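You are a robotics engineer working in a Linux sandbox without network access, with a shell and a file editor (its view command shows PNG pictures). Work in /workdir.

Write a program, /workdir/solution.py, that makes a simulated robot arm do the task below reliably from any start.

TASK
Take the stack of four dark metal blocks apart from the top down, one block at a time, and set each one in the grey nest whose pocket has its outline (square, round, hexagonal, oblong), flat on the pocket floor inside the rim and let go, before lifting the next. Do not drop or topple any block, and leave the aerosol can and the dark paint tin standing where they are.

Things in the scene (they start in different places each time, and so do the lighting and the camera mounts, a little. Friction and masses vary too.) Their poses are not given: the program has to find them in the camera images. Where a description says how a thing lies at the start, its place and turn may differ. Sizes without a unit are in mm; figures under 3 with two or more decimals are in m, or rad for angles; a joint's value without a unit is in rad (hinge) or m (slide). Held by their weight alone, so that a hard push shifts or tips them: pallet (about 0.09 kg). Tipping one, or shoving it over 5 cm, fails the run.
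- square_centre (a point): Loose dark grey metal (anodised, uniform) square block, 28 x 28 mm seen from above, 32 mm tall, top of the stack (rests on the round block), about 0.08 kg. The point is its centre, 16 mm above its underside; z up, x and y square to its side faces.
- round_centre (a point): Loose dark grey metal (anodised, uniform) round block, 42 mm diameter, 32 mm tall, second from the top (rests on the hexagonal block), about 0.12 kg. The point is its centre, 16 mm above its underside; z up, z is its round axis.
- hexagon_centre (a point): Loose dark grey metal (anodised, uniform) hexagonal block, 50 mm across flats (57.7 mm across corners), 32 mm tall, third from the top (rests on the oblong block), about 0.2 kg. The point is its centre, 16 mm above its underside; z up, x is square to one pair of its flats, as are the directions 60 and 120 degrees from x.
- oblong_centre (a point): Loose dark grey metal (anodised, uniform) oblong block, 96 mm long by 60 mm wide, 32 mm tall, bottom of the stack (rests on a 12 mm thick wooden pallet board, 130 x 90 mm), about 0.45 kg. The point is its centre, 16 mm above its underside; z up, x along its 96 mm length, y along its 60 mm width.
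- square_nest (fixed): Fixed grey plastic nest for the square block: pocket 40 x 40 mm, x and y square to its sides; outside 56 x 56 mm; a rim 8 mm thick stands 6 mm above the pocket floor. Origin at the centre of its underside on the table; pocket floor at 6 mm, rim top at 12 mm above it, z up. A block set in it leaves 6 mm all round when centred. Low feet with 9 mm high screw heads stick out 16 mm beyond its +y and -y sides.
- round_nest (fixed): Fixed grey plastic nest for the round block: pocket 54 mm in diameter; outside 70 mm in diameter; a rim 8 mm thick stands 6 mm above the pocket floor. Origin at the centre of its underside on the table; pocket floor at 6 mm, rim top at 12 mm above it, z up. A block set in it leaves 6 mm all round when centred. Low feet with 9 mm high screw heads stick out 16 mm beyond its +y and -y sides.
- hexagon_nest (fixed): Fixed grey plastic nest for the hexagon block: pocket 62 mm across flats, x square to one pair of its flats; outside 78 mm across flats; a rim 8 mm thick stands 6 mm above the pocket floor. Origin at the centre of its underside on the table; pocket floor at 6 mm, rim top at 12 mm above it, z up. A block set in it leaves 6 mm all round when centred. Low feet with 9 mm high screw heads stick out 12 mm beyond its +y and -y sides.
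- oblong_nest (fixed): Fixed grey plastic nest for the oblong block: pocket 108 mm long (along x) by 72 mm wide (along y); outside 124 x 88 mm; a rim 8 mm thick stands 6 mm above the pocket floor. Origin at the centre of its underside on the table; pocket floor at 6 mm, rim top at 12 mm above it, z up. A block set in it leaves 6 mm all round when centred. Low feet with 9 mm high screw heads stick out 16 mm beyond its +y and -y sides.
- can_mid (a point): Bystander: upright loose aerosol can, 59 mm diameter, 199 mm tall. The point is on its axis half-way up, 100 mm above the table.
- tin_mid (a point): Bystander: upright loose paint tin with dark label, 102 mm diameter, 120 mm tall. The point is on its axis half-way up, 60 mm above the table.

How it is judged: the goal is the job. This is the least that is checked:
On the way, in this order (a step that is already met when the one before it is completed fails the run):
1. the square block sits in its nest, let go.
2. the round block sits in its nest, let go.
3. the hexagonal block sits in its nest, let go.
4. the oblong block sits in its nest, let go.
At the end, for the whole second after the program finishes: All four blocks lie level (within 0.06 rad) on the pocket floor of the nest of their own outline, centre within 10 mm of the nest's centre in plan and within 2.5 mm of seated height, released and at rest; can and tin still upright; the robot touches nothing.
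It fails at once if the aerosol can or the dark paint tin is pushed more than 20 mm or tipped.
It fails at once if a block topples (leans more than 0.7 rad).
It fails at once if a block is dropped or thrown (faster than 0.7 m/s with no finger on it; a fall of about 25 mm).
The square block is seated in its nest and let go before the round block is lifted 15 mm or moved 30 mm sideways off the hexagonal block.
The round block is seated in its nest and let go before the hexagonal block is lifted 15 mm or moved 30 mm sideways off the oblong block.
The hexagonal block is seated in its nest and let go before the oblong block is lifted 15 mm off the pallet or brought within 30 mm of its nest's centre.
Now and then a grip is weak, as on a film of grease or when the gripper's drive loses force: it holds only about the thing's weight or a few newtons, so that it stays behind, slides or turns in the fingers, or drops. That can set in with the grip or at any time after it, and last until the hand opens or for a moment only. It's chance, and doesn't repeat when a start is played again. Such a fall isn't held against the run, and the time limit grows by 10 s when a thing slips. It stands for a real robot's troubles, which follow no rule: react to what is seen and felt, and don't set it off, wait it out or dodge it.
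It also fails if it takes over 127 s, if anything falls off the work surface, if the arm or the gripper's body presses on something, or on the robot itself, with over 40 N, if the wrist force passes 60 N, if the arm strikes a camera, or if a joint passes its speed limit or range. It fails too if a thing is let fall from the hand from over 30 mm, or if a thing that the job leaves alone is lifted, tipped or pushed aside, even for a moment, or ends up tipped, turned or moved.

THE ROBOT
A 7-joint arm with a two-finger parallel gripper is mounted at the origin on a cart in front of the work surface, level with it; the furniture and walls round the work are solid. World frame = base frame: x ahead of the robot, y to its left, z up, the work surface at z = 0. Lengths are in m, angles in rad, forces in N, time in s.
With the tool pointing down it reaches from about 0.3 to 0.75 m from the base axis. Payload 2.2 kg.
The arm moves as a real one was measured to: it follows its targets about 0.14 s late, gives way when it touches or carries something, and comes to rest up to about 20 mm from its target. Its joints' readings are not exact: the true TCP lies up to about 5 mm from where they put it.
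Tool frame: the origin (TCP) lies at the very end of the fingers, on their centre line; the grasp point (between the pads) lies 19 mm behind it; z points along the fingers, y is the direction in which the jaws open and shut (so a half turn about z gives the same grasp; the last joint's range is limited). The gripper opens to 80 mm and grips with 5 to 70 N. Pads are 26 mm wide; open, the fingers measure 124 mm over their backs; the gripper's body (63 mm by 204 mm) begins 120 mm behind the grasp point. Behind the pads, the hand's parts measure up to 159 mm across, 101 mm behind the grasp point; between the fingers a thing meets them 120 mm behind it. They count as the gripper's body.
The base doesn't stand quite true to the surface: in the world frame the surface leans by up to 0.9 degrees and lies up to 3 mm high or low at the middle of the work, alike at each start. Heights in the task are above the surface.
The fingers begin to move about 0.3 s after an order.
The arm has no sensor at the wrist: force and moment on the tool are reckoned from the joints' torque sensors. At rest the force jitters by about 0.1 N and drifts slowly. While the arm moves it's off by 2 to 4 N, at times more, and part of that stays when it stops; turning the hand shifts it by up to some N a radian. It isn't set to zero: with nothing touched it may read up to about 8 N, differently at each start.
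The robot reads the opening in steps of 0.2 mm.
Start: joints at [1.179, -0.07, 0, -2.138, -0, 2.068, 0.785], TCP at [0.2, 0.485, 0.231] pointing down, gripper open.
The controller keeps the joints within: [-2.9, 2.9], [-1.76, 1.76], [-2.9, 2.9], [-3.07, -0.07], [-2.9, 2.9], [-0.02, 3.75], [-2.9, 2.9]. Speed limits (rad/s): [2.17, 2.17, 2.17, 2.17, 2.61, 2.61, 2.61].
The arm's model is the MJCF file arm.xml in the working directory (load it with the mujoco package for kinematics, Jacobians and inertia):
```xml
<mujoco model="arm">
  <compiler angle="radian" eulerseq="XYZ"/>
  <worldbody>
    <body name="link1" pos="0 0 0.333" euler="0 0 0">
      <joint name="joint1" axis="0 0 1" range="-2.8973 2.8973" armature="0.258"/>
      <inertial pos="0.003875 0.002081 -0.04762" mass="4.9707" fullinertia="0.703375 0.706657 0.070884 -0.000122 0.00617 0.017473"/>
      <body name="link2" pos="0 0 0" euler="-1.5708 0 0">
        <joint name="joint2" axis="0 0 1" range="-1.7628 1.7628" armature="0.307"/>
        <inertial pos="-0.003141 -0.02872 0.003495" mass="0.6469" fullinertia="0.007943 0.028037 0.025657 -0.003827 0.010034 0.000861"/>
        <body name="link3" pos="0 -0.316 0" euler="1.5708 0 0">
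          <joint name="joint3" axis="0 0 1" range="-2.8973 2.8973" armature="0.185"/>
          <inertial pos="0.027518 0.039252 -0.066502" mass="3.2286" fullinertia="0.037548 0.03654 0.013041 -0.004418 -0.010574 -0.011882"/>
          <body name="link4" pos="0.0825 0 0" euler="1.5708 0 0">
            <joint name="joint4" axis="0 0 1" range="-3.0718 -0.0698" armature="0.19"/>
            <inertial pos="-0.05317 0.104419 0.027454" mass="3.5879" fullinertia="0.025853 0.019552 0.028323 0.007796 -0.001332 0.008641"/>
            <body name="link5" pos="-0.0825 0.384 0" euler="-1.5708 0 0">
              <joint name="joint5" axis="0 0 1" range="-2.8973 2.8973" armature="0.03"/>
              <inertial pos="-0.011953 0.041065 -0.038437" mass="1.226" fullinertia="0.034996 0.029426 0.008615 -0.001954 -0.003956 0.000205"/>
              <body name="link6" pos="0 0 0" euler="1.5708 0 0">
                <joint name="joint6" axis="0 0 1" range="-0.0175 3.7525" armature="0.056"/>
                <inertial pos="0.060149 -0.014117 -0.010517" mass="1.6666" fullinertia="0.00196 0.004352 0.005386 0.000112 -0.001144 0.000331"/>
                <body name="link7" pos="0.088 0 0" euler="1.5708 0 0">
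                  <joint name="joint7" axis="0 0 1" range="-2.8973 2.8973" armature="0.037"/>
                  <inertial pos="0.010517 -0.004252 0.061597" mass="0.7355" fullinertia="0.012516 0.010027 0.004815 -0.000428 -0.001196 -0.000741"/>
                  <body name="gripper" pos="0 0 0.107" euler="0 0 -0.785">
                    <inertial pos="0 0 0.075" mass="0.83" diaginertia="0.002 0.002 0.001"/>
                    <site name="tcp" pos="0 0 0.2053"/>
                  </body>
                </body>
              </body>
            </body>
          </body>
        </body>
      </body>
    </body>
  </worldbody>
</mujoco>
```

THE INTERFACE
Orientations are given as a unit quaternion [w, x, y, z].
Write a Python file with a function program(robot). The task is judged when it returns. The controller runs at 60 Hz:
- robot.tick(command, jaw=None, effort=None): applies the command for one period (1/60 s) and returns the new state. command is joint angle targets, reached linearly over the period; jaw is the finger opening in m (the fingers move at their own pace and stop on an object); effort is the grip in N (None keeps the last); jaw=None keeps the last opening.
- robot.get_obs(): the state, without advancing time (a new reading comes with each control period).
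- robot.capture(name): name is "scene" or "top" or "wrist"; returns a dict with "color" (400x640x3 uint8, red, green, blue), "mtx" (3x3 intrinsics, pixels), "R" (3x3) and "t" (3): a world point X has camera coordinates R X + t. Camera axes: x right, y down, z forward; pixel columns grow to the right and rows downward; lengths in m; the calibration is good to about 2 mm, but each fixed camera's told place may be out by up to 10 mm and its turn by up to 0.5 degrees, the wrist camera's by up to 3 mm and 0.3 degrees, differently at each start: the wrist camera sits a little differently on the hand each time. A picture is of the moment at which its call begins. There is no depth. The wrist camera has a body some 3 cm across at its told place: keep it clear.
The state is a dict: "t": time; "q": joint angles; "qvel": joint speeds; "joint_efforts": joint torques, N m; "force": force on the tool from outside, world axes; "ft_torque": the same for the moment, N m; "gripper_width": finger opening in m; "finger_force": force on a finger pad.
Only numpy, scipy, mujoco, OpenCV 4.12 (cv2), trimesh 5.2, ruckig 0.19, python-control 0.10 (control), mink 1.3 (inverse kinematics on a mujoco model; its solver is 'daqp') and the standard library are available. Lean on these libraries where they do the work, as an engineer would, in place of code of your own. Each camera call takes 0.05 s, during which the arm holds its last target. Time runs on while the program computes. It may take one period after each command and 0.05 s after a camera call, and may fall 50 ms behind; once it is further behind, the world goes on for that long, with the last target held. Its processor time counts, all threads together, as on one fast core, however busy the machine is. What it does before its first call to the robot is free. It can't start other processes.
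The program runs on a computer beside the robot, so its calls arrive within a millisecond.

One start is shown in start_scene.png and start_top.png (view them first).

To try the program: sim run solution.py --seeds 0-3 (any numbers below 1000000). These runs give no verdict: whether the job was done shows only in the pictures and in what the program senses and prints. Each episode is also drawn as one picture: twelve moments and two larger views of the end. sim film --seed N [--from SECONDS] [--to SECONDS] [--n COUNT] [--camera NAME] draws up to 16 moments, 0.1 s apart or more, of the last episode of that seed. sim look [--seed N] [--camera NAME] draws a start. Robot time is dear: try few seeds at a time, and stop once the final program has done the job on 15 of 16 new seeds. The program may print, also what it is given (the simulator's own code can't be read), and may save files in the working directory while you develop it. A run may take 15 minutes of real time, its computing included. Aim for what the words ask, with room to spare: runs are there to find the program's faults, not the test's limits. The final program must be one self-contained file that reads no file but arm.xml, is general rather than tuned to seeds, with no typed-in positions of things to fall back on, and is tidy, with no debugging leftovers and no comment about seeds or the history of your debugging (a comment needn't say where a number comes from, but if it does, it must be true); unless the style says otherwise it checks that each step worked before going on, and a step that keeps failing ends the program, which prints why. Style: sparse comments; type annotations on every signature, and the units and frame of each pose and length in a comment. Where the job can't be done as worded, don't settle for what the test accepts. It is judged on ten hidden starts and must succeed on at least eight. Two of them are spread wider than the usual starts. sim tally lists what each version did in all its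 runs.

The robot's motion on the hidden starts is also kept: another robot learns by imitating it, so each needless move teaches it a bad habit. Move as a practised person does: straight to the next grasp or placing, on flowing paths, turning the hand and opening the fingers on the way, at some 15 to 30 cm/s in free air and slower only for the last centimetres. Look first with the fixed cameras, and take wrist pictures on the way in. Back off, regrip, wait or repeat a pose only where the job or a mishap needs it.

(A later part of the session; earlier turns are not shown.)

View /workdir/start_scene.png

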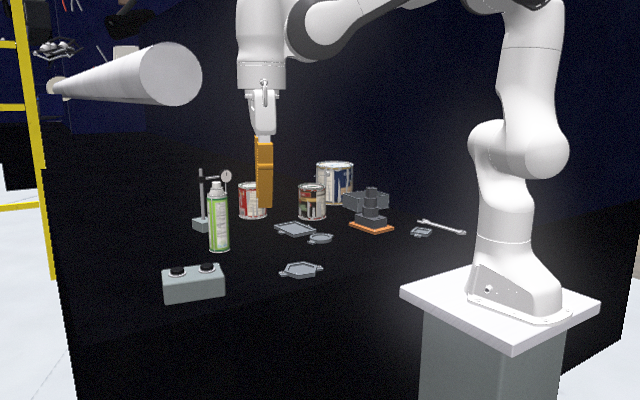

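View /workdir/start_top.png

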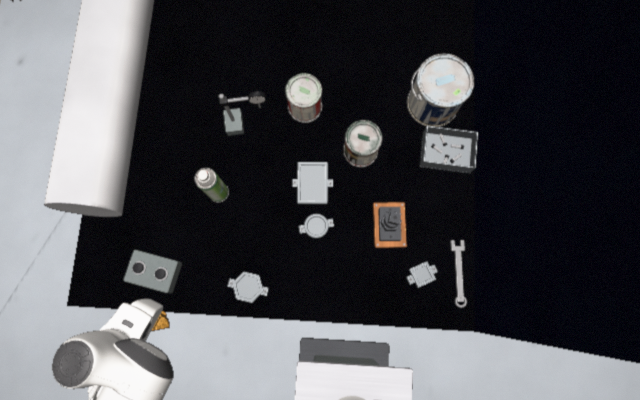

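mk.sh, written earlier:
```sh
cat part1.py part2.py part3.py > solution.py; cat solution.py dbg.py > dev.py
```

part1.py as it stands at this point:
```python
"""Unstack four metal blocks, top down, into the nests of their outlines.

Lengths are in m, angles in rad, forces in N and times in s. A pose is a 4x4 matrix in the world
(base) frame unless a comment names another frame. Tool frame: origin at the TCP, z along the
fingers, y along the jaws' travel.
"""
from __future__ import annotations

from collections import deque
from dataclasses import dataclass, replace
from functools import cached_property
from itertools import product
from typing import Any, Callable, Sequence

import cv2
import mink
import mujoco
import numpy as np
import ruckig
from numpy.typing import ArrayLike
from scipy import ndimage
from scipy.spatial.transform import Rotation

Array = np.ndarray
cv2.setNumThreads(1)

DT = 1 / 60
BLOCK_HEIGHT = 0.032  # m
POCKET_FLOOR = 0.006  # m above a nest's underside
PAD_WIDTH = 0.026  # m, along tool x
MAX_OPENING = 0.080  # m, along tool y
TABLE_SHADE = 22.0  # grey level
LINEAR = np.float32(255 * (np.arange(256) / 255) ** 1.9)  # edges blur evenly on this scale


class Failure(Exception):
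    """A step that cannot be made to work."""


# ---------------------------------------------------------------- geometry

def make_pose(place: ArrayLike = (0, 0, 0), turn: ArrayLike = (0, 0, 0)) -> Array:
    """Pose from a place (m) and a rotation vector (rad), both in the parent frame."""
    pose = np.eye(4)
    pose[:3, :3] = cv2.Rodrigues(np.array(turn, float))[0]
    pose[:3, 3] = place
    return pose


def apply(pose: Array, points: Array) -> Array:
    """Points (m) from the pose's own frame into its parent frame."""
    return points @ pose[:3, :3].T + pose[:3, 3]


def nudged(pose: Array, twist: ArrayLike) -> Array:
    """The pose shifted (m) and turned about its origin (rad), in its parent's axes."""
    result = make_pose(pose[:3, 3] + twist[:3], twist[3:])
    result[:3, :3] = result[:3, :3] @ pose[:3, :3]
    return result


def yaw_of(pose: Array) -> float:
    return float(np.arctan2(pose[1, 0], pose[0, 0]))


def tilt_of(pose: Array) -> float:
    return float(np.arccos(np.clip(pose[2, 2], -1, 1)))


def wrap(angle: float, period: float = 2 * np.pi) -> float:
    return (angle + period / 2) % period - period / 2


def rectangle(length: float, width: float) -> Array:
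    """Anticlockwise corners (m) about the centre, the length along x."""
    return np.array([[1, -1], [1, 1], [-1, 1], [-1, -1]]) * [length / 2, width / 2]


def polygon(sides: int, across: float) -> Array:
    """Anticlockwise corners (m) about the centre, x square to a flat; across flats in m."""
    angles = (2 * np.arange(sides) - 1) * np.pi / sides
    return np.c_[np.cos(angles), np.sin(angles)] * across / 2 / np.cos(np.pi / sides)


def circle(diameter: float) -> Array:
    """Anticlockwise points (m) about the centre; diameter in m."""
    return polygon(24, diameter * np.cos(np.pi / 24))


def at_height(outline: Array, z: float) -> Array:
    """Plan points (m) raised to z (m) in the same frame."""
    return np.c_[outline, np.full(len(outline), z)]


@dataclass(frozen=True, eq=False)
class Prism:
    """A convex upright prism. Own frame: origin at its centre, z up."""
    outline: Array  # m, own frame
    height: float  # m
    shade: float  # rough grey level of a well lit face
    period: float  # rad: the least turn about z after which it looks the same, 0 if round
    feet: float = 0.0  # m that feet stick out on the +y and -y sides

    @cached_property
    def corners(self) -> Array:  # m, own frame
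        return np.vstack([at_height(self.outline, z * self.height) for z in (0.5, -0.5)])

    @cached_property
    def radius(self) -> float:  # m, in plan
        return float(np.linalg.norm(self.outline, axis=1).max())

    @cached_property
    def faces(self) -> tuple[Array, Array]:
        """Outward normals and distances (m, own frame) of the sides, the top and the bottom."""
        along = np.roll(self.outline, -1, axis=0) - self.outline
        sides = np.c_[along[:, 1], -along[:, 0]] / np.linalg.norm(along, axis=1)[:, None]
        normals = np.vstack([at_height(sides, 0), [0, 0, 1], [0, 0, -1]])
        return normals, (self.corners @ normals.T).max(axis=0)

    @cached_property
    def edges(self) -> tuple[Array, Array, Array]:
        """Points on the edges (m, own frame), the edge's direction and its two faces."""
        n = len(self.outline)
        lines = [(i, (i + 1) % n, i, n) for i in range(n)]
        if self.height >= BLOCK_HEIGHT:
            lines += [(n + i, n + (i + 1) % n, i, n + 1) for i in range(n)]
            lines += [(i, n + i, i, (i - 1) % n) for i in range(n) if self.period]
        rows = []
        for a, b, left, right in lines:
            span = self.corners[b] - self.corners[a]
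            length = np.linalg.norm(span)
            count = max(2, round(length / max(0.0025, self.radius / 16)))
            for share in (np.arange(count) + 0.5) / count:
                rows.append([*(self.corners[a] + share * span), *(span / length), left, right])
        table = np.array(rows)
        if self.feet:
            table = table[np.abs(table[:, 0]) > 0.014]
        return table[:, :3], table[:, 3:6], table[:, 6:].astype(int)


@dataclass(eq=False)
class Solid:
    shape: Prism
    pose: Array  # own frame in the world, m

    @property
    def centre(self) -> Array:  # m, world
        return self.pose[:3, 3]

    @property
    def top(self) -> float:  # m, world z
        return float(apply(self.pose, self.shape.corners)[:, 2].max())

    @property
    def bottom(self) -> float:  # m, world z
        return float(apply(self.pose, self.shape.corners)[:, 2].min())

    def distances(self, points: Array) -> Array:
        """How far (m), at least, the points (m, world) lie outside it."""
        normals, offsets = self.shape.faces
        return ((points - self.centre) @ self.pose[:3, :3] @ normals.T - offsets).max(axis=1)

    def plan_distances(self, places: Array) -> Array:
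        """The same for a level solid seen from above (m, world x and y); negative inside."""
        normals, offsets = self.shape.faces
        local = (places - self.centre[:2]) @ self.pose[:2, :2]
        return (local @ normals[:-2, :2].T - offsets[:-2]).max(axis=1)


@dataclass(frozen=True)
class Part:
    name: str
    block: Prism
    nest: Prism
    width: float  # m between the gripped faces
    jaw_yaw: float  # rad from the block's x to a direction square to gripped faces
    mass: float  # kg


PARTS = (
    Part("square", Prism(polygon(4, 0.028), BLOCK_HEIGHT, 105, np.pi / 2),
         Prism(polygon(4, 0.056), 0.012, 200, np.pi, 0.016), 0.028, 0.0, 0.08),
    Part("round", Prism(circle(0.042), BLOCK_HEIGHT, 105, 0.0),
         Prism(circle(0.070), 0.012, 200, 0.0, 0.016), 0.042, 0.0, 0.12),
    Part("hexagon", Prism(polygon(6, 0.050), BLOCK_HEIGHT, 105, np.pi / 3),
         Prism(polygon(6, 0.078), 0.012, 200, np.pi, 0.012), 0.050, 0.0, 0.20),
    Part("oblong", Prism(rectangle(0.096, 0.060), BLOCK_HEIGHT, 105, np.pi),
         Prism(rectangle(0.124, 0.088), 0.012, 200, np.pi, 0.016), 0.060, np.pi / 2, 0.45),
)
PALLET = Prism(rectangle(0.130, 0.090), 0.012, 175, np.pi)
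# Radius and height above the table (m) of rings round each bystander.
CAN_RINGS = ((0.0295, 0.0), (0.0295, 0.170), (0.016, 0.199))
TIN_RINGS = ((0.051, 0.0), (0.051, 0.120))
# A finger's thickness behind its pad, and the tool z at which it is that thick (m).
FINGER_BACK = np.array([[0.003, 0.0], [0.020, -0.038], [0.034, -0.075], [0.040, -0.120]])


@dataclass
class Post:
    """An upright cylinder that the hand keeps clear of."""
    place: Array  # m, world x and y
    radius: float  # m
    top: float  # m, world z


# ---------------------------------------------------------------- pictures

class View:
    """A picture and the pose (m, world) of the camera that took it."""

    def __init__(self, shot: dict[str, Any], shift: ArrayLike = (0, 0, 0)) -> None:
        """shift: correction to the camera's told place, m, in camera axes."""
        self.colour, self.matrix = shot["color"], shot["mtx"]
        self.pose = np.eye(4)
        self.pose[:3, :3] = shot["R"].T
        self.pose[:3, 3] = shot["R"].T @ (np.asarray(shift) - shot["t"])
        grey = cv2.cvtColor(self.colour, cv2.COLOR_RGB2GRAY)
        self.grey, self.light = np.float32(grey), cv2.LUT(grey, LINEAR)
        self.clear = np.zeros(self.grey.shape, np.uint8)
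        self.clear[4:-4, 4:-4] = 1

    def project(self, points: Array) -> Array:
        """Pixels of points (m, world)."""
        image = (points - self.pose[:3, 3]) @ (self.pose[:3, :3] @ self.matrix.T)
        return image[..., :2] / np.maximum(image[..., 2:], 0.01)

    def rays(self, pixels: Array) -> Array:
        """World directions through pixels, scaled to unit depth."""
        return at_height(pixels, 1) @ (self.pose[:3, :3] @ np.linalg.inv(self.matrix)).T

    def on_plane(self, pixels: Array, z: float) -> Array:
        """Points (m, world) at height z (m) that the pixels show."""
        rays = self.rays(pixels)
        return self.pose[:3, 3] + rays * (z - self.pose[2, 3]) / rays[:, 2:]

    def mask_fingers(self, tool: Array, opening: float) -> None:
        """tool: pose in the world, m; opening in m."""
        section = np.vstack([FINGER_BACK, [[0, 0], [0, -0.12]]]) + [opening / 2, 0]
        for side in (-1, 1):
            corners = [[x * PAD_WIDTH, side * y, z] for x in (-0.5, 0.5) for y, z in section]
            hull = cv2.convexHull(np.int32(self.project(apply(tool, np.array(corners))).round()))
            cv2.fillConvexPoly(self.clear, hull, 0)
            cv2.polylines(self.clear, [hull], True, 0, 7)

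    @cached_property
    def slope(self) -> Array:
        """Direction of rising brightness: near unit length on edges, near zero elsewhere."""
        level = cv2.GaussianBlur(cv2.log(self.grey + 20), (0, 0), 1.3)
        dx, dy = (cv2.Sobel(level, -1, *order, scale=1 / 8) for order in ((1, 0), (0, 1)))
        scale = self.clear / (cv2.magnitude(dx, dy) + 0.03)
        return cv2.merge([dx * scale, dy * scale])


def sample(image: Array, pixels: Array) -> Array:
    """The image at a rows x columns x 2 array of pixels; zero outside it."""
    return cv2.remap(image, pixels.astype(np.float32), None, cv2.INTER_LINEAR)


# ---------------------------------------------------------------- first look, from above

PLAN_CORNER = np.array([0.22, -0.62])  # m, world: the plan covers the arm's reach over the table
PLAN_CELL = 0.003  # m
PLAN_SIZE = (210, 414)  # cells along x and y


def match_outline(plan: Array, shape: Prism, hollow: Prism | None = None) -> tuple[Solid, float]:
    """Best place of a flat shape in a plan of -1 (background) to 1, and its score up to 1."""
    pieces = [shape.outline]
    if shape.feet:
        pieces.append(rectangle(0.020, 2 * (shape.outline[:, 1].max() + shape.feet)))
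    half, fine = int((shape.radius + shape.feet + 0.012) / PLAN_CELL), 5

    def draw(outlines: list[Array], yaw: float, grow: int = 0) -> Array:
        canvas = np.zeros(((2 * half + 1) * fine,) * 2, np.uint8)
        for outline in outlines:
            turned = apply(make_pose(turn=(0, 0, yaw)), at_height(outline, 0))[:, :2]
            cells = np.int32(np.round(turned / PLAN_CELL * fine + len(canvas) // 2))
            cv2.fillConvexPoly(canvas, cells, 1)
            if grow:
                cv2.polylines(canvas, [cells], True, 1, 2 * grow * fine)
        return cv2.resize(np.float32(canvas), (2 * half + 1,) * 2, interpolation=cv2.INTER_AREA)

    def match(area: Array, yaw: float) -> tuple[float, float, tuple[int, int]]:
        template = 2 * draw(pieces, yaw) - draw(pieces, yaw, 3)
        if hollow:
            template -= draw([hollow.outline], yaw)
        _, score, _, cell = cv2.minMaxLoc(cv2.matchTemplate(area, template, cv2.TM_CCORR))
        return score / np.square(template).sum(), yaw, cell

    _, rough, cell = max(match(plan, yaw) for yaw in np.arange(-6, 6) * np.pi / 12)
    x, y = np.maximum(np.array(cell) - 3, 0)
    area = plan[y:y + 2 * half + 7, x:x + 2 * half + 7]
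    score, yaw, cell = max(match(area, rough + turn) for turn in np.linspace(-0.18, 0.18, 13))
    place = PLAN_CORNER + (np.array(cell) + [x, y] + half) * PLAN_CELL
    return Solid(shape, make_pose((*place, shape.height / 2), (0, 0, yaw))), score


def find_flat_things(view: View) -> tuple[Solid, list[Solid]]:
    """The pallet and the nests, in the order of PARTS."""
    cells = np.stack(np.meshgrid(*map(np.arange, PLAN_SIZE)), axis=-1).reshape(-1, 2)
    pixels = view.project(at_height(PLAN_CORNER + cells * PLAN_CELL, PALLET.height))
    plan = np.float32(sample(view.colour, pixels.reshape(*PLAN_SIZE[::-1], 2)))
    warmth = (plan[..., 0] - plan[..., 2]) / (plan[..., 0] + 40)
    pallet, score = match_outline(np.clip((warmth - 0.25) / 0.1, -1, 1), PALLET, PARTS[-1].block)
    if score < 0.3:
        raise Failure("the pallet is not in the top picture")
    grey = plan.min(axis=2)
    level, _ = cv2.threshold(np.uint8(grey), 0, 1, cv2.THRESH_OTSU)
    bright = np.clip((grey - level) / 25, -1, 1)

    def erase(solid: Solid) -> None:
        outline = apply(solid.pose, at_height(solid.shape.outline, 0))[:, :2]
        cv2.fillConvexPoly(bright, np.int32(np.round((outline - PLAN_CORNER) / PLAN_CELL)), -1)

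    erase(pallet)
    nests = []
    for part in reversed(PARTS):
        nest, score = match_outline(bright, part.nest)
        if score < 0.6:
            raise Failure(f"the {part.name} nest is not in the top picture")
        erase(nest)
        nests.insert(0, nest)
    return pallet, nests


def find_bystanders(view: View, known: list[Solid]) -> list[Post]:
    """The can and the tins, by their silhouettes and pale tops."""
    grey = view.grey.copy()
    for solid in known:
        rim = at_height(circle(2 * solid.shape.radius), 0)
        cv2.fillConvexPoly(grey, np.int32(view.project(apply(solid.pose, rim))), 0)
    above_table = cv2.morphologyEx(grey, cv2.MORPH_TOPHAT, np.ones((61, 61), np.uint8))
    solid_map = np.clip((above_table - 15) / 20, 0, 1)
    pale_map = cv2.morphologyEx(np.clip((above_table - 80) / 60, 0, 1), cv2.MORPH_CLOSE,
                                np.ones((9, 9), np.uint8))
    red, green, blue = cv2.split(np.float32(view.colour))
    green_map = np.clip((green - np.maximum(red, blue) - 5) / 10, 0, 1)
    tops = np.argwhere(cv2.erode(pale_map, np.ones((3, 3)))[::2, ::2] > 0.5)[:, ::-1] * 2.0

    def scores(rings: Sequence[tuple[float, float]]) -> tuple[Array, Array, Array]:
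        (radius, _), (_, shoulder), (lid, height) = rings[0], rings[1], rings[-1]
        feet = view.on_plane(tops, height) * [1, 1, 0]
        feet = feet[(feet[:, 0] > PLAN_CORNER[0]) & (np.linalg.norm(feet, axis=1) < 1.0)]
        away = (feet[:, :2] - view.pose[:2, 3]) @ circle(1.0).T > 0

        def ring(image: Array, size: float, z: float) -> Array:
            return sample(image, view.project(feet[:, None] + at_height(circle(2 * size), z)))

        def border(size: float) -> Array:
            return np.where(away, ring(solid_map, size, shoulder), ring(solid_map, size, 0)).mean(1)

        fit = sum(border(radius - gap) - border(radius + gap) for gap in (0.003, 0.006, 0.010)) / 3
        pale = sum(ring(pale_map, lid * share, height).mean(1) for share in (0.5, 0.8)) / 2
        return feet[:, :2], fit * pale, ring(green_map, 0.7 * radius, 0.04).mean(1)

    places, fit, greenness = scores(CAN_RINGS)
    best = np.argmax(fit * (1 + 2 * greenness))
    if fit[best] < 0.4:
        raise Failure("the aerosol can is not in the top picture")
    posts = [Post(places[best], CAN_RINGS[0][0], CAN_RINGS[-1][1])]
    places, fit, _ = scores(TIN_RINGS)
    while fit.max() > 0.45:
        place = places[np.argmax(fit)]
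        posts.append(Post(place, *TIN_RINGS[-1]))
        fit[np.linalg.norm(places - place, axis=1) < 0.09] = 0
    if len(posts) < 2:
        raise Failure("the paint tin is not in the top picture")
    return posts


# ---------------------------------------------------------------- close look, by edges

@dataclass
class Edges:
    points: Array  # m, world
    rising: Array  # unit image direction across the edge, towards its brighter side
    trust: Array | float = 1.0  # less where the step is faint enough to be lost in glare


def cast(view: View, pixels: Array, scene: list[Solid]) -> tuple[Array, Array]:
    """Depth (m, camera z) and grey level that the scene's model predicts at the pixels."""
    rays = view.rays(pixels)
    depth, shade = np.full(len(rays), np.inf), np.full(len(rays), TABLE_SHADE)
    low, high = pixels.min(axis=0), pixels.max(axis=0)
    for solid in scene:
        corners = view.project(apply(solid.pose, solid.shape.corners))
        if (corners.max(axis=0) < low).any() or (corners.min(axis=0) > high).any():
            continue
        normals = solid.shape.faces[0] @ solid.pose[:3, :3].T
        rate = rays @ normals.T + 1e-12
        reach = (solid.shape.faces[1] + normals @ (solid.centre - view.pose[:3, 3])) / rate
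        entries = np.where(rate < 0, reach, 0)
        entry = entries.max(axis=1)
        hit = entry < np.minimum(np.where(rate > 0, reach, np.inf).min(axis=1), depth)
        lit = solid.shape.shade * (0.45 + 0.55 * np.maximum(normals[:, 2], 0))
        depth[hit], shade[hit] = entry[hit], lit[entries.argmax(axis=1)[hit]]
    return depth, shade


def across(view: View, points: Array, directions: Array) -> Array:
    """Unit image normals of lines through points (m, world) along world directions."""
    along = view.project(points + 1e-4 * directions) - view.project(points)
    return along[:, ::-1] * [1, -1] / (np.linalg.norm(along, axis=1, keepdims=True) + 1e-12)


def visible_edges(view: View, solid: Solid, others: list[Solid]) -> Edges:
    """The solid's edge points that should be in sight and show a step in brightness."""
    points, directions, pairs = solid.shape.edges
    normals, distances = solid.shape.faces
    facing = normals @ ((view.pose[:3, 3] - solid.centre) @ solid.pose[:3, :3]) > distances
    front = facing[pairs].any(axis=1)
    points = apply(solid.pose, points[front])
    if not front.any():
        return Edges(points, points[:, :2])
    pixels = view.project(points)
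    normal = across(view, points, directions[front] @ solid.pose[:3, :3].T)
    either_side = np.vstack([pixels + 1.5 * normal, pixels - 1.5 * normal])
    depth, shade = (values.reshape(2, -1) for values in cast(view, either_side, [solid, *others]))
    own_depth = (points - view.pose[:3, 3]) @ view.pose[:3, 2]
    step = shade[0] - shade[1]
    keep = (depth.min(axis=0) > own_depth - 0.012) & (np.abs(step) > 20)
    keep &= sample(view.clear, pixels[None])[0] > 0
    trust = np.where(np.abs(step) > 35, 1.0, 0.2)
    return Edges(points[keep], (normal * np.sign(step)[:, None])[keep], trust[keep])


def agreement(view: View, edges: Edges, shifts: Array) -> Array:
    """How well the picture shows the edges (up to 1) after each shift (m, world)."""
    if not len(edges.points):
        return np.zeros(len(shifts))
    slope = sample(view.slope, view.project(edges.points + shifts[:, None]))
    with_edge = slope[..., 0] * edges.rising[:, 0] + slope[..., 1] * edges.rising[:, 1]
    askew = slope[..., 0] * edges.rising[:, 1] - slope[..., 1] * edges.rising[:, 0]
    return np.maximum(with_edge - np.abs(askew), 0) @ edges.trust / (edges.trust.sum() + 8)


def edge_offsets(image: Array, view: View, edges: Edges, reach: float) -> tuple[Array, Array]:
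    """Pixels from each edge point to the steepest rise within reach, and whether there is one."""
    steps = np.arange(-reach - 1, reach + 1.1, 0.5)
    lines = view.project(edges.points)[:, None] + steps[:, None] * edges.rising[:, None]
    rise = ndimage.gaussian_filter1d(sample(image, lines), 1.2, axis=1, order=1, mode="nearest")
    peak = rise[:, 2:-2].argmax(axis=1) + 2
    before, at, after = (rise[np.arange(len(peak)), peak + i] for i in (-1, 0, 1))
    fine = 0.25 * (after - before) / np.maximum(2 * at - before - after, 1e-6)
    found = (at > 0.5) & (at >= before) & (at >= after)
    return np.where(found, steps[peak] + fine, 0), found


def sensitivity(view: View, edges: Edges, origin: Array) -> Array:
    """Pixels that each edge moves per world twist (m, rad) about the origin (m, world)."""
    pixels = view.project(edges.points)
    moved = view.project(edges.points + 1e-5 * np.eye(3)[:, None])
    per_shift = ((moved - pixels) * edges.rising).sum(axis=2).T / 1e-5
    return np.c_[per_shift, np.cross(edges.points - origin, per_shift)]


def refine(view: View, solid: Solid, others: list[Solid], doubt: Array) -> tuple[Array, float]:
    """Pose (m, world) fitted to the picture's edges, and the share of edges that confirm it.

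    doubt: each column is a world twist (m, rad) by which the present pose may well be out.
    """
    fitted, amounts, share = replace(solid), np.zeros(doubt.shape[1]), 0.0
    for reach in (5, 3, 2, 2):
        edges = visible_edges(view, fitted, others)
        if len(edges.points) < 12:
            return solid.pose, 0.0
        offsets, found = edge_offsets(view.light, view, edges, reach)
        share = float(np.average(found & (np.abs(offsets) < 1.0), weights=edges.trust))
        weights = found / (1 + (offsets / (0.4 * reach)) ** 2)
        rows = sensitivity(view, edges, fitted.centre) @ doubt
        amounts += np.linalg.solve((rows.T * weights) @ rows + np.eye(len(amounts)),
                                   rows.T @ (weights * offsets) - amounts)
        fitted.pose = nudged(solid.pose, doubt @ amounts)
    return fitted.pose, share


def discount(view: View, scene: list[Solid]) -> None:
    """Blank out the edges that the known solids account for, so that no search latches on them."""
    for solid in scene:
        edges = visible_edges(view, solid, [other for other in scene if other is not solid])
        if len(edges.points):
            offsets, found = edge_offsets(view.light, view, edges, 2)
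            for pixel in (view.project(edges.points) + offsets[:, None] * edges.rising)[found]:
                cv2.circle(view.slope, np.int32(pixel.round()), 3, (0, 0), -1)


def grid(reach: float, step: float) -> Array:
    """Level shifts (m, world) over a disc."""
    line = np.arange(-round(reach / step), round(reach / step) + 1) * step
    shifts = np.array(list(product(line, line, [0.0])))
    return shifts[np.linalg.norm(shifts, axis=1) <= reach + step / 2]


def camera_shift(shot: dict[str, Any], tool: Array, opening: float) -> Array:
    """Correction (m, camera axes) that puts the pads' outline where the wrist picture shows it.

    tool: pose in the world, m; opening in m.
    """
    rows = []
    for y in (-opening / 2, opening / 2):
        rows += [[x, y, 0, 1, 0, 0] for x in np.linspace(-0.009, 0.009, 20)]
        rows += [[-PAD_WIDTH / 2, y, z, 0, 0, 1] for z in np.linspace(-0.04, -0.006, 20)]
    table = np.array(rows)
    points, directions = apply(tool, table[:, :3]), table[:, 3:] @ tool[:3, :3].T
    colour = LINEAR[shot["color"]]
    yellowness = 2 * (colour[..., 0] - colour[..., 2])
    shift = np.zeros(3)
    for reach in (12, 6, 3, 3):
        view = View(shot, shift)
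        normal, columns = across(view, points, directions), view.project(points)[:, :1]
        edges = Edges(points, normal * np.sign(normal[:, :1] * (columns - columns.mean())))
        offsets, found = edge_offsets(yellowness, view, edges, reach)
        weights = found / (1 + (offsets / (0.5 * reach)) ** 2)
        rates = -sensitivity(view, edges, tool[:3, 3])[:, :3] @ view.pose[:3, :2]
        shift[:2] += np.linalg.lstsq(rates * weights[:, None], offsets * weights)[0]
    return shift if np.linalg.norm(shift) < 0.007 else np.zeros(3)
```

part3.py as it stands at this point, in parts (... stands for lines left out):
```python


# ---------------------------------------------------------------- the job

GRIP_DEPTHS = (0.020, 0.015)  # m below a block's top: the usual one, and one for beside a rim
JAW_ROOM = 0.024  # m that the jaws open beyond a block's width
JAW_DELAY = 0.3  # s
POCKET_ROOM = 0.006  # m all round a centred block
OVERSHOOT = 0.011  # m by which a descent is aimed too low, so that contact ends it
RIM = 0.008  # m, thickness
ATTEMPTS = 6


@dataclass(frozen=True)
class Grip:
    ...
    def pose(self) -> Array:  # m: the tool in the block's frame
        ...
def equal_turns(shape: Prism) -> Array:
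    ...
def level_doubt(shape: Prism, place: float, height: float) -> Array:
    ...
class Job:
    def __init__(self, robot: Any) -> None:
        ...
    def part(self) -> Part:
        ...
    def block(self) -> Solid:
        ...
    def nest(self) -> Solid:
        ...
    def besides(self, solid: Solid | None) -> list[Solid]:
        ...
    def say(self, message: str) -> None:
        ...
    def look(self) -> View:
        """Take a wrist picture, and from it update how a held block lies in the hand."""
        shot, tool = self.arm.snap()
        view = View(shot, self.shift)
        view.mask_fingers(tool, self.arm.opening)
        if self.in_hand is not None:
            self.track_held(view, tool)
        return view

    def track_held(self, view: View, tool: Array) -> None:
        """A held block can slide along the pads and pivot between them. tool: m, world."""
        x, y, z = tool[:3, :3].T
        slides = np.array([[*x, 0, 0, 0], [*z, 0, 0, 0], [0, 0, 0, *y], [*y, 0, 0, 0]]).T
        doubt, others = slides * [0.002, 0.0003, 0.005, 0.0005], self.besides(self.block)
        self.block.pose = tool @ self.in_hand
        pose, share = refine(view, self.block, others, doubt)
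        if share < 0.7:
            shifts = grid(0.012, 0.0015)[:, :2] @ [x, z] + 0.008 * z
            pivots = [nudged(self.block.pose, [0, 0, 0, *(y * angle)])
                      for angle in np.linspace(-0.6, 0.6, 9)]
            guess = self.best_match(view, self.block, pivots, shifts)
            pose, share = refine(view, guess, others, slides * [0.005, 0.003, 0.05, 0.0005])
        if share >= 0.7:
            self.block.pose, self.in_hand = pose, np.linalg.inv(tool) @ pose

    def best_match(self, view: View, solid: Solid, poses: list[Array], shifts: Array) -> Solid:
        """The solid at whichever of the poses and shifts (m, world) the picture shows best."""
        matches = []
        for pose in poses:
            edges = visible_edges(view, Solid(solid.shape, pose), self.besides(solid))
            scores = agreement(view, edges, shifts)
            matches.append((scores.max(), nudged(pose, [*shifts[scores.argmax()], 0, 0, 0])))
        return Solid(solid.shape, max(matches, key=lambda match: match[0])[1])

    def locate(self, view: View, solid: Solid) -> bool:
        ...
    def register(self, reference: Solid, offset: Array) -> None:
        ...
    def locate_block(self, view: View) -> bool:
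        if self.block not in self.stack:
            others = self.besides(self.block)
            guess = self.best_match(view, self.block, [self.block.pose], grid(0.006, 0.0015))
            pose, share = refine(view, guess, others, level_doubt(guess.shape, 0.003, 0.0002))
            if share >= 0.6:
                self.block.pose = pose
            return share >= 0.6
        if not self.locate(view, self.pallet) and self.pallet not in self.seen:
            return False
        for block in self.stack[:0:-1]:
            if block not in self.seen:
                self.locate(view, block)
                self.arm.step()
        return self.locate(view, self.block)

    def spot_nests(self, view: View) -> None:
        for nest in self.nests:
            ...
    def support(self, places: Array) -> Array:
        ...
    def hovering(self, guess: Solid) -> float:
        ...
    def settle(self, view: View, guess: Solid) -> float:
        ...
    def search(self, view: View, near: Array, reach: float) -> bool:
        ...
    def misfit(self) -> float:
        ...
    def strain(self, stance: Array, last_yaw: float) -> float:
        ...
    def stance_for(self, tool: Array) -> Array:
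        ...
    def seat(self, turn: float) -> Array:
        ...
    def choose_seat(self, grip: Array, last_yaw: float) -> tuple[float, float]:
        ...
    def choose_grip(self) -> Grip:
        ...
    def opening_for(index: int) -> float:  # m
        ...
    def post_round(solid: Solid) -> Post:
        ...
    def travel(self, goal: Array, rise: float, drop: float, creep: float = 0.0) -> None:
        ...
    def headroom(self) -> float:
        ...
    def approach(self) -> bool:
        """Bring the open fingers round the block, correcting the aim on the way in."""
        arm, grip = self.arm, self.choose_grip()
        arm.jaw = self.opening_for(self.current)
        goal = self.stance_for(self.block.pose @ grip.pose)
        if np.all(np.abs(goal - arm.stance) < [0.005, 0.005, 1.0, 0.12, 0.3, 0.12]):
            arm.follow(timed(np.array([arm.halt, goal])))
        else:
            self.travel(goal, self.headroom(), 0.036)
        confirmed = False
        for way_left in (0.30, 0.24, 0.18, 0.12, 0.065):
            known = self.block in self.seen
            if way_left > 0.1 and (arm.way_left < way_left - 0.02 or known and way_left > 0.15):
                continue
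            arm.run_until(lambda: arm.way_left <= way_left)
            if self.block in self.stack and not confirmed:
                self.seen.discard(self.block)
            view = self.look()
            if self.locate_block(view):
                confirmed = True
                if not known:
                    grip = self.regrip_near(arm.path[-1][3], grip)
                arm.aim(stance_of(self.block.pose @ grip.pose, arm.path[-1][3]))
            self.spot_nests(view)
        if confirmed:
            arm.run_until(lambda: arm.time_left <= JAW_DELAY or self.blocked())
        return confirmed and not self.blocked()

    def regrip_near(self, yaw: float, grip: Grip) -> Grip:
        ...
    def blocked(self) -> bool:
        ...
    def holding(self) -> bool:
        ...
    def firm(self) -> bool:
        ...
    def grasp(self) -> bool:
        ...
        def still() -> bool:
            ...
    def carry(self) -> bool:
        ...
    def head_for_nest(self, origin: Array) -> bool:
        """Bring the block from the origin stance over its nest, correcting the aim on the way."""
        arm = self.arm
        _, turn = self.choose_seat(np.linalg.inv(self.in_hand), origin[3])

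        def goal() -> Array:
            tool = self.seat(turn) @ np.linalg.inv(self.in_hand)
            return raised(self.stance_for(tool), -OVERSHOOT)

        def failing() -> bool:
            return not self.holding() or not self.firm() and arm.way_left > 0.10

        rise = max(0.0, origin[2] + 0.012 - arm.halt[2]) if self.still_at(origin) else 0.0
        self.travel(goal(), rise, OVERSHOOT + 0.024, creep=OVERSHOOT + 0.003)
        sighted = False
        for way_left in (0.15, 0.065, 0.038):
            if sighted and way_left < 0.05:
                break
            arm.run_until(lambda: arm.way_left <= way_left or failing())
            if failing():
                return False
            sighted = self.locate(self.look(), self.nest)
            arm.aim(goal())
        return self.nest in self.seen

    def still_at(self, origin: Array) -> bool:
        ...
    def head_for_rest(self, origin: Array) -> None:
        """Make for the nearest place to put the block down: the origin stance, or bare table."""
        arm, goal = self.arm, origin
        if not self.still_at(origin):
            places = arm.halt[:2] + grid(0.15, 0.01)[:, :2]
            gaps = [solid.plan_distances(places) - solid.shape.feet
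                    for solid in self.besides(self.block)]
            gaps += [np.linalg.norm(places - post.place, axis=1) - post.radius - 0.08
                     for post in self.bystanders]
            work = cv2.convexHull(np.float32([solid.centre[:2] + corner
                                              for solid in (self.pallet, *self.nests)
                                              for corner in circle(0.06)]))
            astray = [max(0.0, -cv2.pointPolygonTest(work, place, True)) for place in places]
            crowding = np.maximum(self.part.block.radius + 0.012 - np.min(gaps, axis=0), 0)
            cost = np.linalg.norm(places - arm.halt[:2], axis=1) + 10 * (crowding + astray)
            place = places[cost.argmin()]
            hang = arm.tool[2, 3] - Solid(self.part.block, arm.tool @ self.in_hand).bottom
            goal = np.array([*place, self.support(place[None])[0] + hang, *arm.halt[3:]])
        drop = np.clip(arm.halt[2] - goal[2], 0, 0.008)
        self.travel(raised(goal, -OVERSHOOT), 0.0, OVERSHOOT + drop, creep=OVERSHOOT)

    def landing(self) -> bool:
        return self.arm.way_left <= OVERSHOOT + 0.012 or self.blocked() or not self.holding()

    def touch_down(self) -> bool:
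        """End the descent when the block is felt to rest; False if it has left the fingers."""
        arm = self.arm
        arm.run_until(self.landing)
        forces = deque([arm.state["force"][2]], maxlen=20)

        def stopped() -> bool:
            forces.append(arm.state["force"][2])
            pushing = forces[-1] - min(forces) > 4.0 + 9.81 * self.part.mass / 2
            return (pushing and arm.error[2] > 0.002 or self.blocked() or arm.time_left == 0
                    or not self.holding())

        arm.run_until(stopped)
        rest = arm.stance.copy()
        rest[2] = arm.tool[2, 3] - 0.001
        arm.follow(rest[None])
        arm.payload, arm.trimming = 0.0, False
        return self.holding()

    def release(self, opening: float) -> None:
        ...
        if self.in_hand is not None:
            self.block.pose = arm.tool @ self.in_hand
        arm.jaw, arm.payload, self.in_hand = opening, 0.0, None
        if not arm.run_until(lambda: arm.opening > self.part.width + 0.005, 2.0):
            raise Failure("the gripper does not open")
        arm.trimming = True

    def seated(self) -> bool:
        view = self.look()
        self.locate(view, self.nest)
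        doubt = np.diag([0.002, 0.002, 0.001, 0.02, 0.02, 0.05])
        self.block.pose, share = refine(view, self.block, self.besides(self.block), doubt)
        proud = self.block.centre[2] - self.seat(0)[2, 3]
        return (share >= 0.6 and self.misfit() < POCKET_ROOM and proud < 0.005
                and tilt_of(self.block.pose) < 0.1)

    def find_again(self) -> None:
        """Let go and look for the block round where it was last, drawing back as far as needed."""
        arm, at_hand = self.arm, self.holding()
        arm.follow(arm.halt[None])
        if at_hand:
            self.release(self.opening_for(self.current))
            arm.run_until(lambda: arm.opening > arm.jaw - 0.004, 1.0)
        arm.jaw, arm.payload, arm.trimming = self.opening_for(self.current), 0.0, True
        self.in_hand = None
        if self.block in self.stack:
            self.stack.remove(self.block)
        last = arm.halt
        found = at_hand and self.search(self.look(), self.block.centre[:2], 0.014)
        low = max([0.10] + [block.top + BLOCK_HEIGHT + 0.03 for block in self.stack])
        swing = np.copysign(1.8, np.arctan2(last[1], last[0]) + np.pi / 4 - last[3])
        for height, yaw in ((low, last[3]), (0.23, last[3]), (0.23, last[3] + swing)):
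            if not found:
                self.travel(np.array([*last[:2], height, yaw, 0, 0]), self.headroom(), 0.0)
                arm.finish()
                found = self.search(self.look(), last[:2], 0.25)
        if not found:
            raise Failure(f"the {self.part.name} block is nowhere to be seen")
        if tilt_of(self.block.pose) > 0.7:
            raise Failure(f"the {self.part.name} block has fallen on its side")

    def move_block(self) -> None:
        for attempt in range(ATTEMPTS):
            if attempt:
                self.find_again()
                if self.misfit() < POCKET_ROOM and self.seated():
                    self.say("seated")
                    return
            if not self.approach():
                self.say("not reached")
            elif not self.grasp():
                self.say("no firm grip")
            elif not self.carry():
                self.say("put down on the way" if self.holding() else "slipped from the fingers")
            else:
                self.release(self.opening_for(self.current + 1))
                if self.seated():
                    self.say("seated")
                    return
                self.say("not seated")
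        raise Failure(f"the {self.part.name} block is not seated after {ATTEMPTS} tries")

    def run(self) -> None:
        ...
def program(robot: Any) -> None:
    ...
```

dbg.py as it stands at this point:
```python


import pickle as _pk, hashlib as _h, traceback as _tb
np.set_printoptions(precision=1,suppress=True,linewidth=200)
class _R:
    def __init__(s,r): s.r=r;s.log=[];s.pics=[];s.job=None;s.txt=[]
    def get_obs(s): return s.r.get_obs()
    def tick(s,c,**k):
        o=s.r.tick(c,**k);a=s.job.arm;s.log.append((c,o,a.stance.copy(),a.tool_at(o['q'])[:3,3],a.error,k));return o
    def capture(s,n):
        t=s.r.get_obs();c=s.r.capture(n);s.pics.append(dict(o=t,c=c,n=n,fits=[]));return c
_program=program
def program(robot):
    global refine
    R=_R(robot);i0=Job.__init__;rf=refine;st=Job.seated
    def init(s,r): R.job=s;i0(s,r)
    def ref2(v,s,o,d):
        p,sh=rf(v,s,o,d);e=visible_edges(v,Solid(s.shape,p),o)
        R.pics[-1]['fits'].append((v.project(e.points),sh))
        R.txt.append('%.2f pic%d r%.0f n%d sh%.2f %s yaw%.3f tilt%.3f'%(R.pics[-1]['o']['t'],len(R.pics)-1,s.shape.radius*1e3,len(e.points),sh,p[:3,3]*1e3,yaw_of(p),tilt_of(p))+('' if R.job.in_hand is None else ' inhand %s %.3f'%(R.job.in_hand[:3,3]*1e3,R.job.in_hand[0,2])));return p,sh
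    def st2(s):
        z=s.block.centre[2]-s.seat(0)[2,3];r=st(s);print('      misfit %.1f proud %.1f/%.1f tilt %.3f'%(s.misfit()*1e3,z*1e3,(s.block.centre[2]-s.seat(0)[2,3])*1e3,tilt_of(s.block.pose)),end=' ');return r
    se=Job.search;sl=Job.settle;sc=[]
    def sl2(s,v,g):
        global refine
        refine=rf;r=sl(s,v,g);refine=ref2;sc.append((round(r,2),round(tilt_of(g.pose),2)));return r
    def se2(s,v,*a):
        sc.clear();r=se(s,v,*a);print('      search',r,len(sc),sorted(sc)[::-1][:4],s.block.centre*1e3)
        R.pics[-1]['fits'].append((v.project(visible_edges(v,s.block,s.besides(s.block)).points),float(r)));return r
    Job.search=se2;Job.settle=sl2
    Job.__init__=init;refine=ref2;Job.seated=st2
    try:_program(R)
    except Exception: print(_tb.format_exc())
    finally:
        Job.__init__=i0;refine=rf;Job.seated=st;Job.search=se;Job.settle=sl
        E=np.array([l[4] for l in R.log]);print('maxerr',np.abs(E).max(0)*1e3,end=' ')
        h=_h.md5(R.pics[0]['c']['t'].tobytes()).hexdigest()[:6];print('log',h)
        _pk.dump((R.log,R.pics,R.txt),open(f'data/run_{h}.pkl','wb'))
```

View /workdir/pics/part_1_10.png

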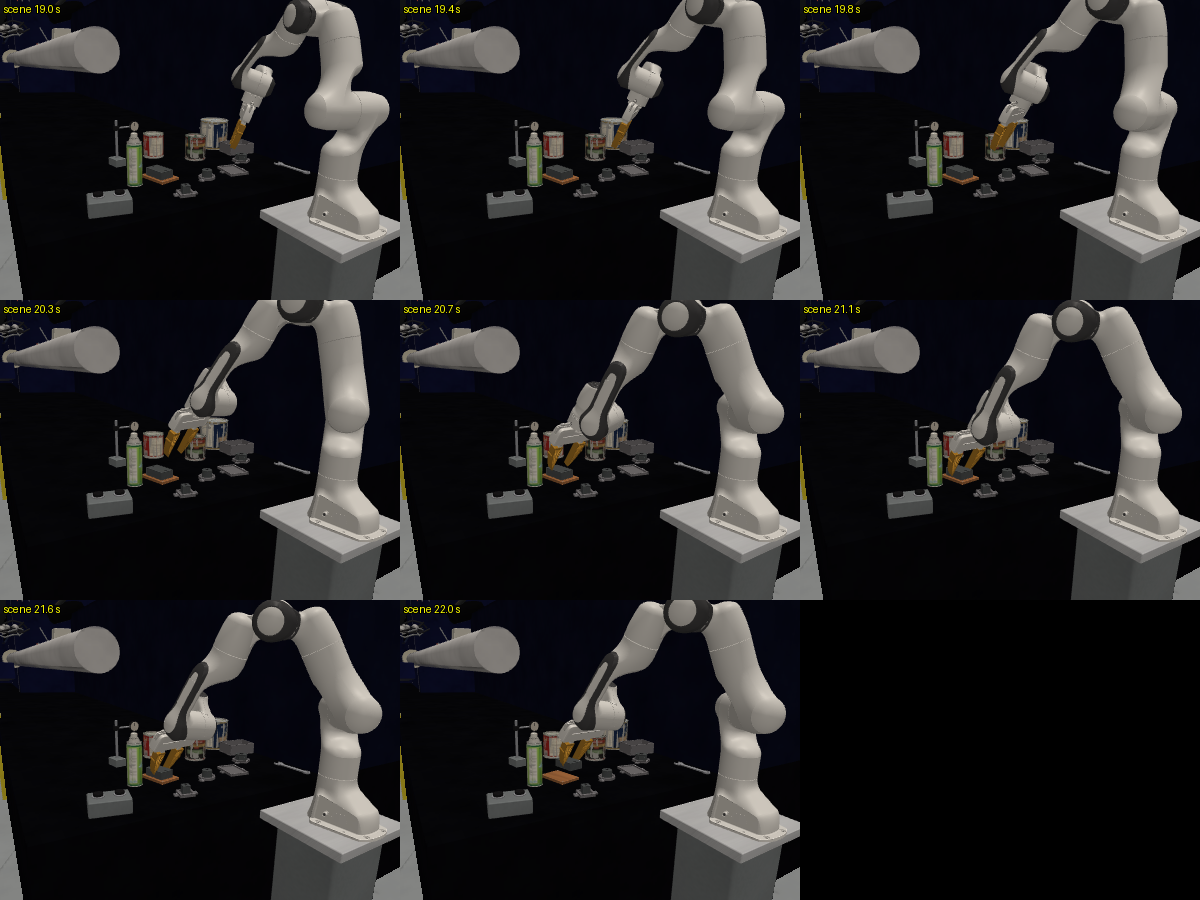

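```bash
cd /workdir; python - <<'E'
def rep(s,a,b):
    assert a in s,a
    return s.replace(a,b)
s=open('part1.py').read()
s=rep(s,"        self.clear[4:-4, 4:-4] = 1\n","        self.clear[4:-4, 4:-4] = 1\n        self.smear = 0.0  # pixels of motion blur to allow for\n")
s=rep(s,'''    rise = ndimage.gaussian_filter1d(sample(image, lines), 1.2, axis=1, order=1, mode="nearest")
''','''    width = np.hypot(1.2, view.smear / 3)
    rise = ndimage.gaussian_filter1d(sample(image, lines), width, axis=1, order=1, mode="nearest")
''')
s=rep(s,"np.arange(-reach - 1, reach + 1.1, 0.5)","np.arange(-reach - 4, reach + 4.1, 0.5)")
s=rep(s,"rise[:, 2:-2].argmax(axis=1) + 2","rise[:, 8:-8].argmax(axis=1) + 8")
s=rep(s,"edge_offsets(view.light, view, edges, reach)","edge_offsets(view.light, view, edges, reach + view.smear // 4)")
s=rep(s,"        share = float(np.average(found & (np.abs(offsets) < 1.0), weights=edges.trust))","        close = np.abs(offsets) < 1.0 + view.smear / 8\n        share = float(np.average(found & close, weights=edges.trust))")
s=rep(s,"35, 1.0, 0.2","35, 1.0, 0.4")
open('part1.py','w').write(s)

s=open('part3.py').read()
s=rep(s,"OVERSHOOT = 0.011","OVERSHOOT = 0.005").replace("(0.020, 0.015)","(0.019, 0.014)")
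s=rep(s,'''            self.track_held(view, tool)
''','''            self.track_held(view, tool)
        view.smear = SMEAR * np.linalg.norm(self.arm.velocity * [1, 1, 0.2, 0.1, 0.2, 0.2])
''')
s=rep(s,"RIM = ","SMEAR = 28.0  # pixels of blur per m/s of the hand, at the longest exposure\nRIM = ")
a=s.index("        pose, share = refine(view, self.block, others, doubt)");b=s.index("    def best_match")
s=s[:a]+'''        guess = self.best_match(view, self.block, [self.block.pose],
                                np.outer(np.linspace(-0.003, 0.003, 7), x))
        pose, share = refine(view, guess, others, doubt)
        if share < 0.7:
            shifts = grid(0.012, 0.0015)[:, :2] @ [x, z] + 0.008 * z
            pivots = [nudged(self.block.pose, [0, 0, 0, *(y * angle)])
                      for angle in np.linspace(-0.6, 0.6, 9)]
            guess = self.best_match(view, self.block, pivots, shifts)
            slid = refine(view, guess, others, slides * [0.005, 0.003, 0.05, 0.0005])
            if slid[1] > max(0.8, share + 0.25):
                pose, share = slid
        if share >= 0.7:
            self.block.pose, self.in_hand = pose, np.linalg.inv(tool) @ pose

'''+s[b:]
s=rep(s,"self.headroom(), 0.036)","self.headroom(), 0.038)")
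s=rep(s,"(0.30, 0.24, 0.18, 0.12, 0.065)","(0.26, 0.19, 0.12, 0.044)")
s=rep(s,'''        sighted = False
        for way_left in (0.15, 0.065, 0.038):
            if sighted and way_left < 0.05:
                break
''','''        for way_left in (0.17, 0.09, OVERSHOOT + 0.031):
            if way_left > 0.05 and arm.way_left < way_left + 0.02:
                continue
''').replace("sighted = self.locate","self.locate").replace("OVERSHOOT + 0.024","OVERSHOOT + 0.026")
s=rep(s,"arm, goal = self.arm, origin\n","arm, goal = self.arm, raised(origin, OVERSHOOT / 2)\n")
s=rep(s,"rest[2] = arm.tool[2, 3] - 0.001","rest[2] = max(arm.tool[2, 3] - 0.001, arm.path[-1][2] + OVERSHOOT - 0.002)")
s=rep(s,"OVERSHOOT + 0.012 or","OVERSHOOT + 0.010 or")
a=s.index("    def seated");b=s.index("    def find_again")
s=s[:a]+'''    def seated(self, leeway: float) -> bool:
        """Whether the block is seen flat in its pocket, off centre by less than the leeway (m)."""
        view, height = self.look(), self.seat(0)[2, 3]
        self.block.pose = make_pose((*self.block.centre[:2], height),
                                    (0, 0, yaw_of(self.block.pose)))
        self.locate(view, self.nest)
        guess = self.best_match(view, self.block, [self.block.pose], grid(0.004, 0.001))
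        doubt = np.diag([0.002, 0.002, 0.001, 0.02, 0.02, 0.05])
        self.block.pose, share = refine(view, guess, self.besides(self.block), doubt)
        return (share >= 0.6 and self.misfit() < leeway and tilt_of(self.block.pose) < 0.06
                and self.block.centre[2] < height + 0.003)

'''+s[b:]
s=rep(s,"if self.misfit() < POCKET_ROOM and self.seated():","if (self.misfit() < 2 * POCKET_ROOM and tilt_of(self.block.pose) < 0.06\n                        and self.seated(POCKET_ROOM)):")
s=rep(s,"if self.seated():","if self.seated(0.75 * POCKET_ROOM):")
open('part3.py','w').write(s)
s=open('dbg.py').read()
s=s.replace("def st2(s):","def st2(s,*a):").replace("r=st(s);","r=st(s,*a);print('     ',((s.block.centre-s.nest.centre)@s.arm.tool[:3,:2])*1e3,end='');")
open('dbg.py','w').write(s)
E
sh mk.sh; sim run dev.py --seeds 9-15 | grep -v drawn;sim run dev.py --seeds 2 | grep -v drawn
```

```text
seed 9: ran (22.22 s, 0.2 s of it while the program computed)
  peaks (forces smoothed over 0.04 s; joint_speed as a share of its limit): {'wrist_N': 7.37, 'joint_speed': 0.48}
  printed:
          [0.  0.9]      misfit 0.9 proud 0.3/-0.5 tilt 0.016   5.4 s  square block: seated
          [-1.2  1.9]      misfit 2.4 proud 1.1/-0.3 tilt 0.002  10.7 s  round block: seated
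          [5.8 0.9]      misfit 1.1 proud -1.3/1.4 tilt 0.014  15.7 s  hexagon block: seated
          [ 0.7 -1. ]      misfit 1.1 proud -0.7/-0.7 tilt 0.012  20.0 s  oblong block: seated
    maxerr [4.1 6.2 4.7] log 93e1af
seed 10: ran (23.83 s, 0.13 s of it while the program computed)
  peaks (forces smoothed over 0.04 s; joint_speed as a share of its limit): {'wrist_N': 12.63, 'joint_speed': 0.87}
  printed:
          [ 0.3 -0.2]      misfit 0.4 proud -0.7/-0.8 tilt 0.004   5.3 s  square block: seated
          [ 0.6 -0.3]      misfit 0.9 proud -0.7/-0.2 tilt 0.006   9.8 s  round block: seated
          [4.1 0.4]      misfit 0.8 proud -1.3/-0.6 tilt 0.012  15.3 s  hexagon block: seated
          [ 6.8 -0.7]      misfit 1.2 proud -2.5/-0.3 tilt 0.008  21.2 s  oblong block: seated
    maxerr [ 8.7 19.9 14.3] log 501530
seed 11: ran (25.09 s, 0.19 s of it while the program computed)
  peaks (forces smoothed over 0.04 s; joint_speed as a share of its limit): {'wrist_N': 7.64, 'joint_speed': 0.48}
  printed:
          [0.7 0.3]      misfit 0.5 proud -2.8/0.2 tilt 0.039   6.2 s  square block: seated
          [ 1.2 -0.1]      misfit 1.3 proud -2.3/-0.8 tilt 0.007  12.0 s  round block: seated
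          [0.5 1. ]      misfit 1.2 proud -1.3/1.2 tilt 0.036  18.1 s  hexagon block: seated
          [-0.2 -0.7]      misfit 0.7 proud -3.1/-0.5 tilt 0.006  22.9 s  oblong block: seated
    maxerr [4.6 6.1 5.1] log f76877
seed 12: ran (23.58 s, 0.2 s of it while the program computed)
  peaks (forces smoothed over 0.04 s; joint_speed as a share of its limit): {'wrist_N': 8.54, 'joint_speed': 0.58}
  printed:
          [-0.1  0.4]      misfit 0.5 proud 1.2/-0.6 tilt 0.015   6.2 s  square block: seated
          [-0.4 -0.3]      misfit 0.7 proud 0.6/-0.6 tilt 0.007  11.4 s  round block: seated
          [-0.6  0.2]      misfit 1.1 proud 2.3/-0.1 tilt 0.019  16.2 s  hexagon block: seated
          [0.3 0. ]      misfit 0.1 proud -1.1/-0.1 tilt 0.006  21.4 s  oblong block: seated
    maxerr [5.2 7.1 5.5] log 787495
seed 13: ran (22.18 s, 0.18 s of it while the program computed)
  peaks (forces smoothed over 0.04 s; joint_speed as a share of its limit): {'wrist_N': 7.66, 'joint_speed': 0.43}
  printed:
          [1.4 0.3]      misfit 0.7 proud -1.4/1.1 tilt 0.042   5.2 s  square block: seated
          [ 0.4 -1.4]      misfit 1.6 proud 0.5/-0.5 tilt 0.000   9.4 s  round block: seated
          [ 1.3 -0.1]      misfit 1.1 proud -0.8/-0.5 tilt 0.008  14.5 s  hexagon block: seated
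          [2.  0.3]      misfit 2.2 proud -0.7/0.3 tilt 0.006  20.0 s  oblong block: seated
    maxerr [4.9 6.5 5.2] log f2e9c1
seed 14: ran (25.87 s, 0.16 s of it while the program computed)
  peaks (forces smoothed over 0.04 s; joint_speed as a share of its limit): {'wrist_N': 12.4, 'joint_speed': 0.43}
  printed:
          [-0.1  0.5]      misfit 0.5 proud -1.9/-1.1 tilt 0.008   7.7 s  square block: seated
          [-0.2 -0.1]      misfit 0.4 proud 0.0/-0.3 tilt 0.006  14.2 s  round block: seated
          [ 1.3 -0.6]      misfit 1.4 proud -0.8/-0.4 tilt 0.005  19.3 s  hexagon block: seated
          [ 0.9 -0.5]      misfit 0.9 proud -1.1/-0.4 tilt 0.002  23.7 s  oblong block: seated
    maxerr [6.1 5.7 6. ] log d372f0
seed 15: ran (25.18 s, 0.1 s of it while the program computed)
  peaks (forces smoothed over 0.04 s; joint_speed as a share of its limit): {'wrist_N': 9.82, 'joint_speed': 0.5}
  printed:
          [-0.5 -0. ]      misfit 1.0 proud 1.0/-0.3 tilt 0.014   6.5 s  square block: seated
          [-1.4 -0.8]      misfit 2.0 proud 0.7/-0.6 tilt 0.002  11.8 s  round block: seated
          [1.9 1.1]      misfit 2.4 proud -3.5/-0.5 tilt 0.006  16.7 s  hexagon block: not seated
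          search True 1 [(0.62, 0.0)] [559.9 182.4  22. ]
          [ 2.6 -0.2]      misfit 5.5 proud 0.0/-0.6 tilt 0.015  17.7 s  hexagon block: seated
          [-1.6 -0.5]      misfit 2.2 proud -3.7/-0.6 tilt 0.012  23.1 s  oblong block: seated
    maxerr [5.4 4.8 5.4] log f7d1ad
7 run
seed 2: ran (22.92 s, 0.13 s of it while the program computed)
  peaks (forces smoothed over 0.04 s; joint_speed as a share of its limit): {'wrist_N': 8.61, 'joint_speed': 0.55}
  printed:
          [0.3 0.7]      misfit 0.8 proud -0.2/-0.7 tilt 0.004   5.7 s  square block: seated
          [ 0.3 -0.4]      misfit 0.5 proud 0.4/-0.1 tilt 0.004  10.5 s  round block: seated
          [1.2 1.2]      misfit 1.6 proud -1.5/-0.0 tilt 0.018  15.8 s  hexagon block: seated
          [0.6 0.5]      misfit 0.8 proud -1.2/0.5 tilt 0.005  20.8 s  oblong block: seated
    maxerr [6.4 6.5 5.5] log 8c1bb6
1 run
```

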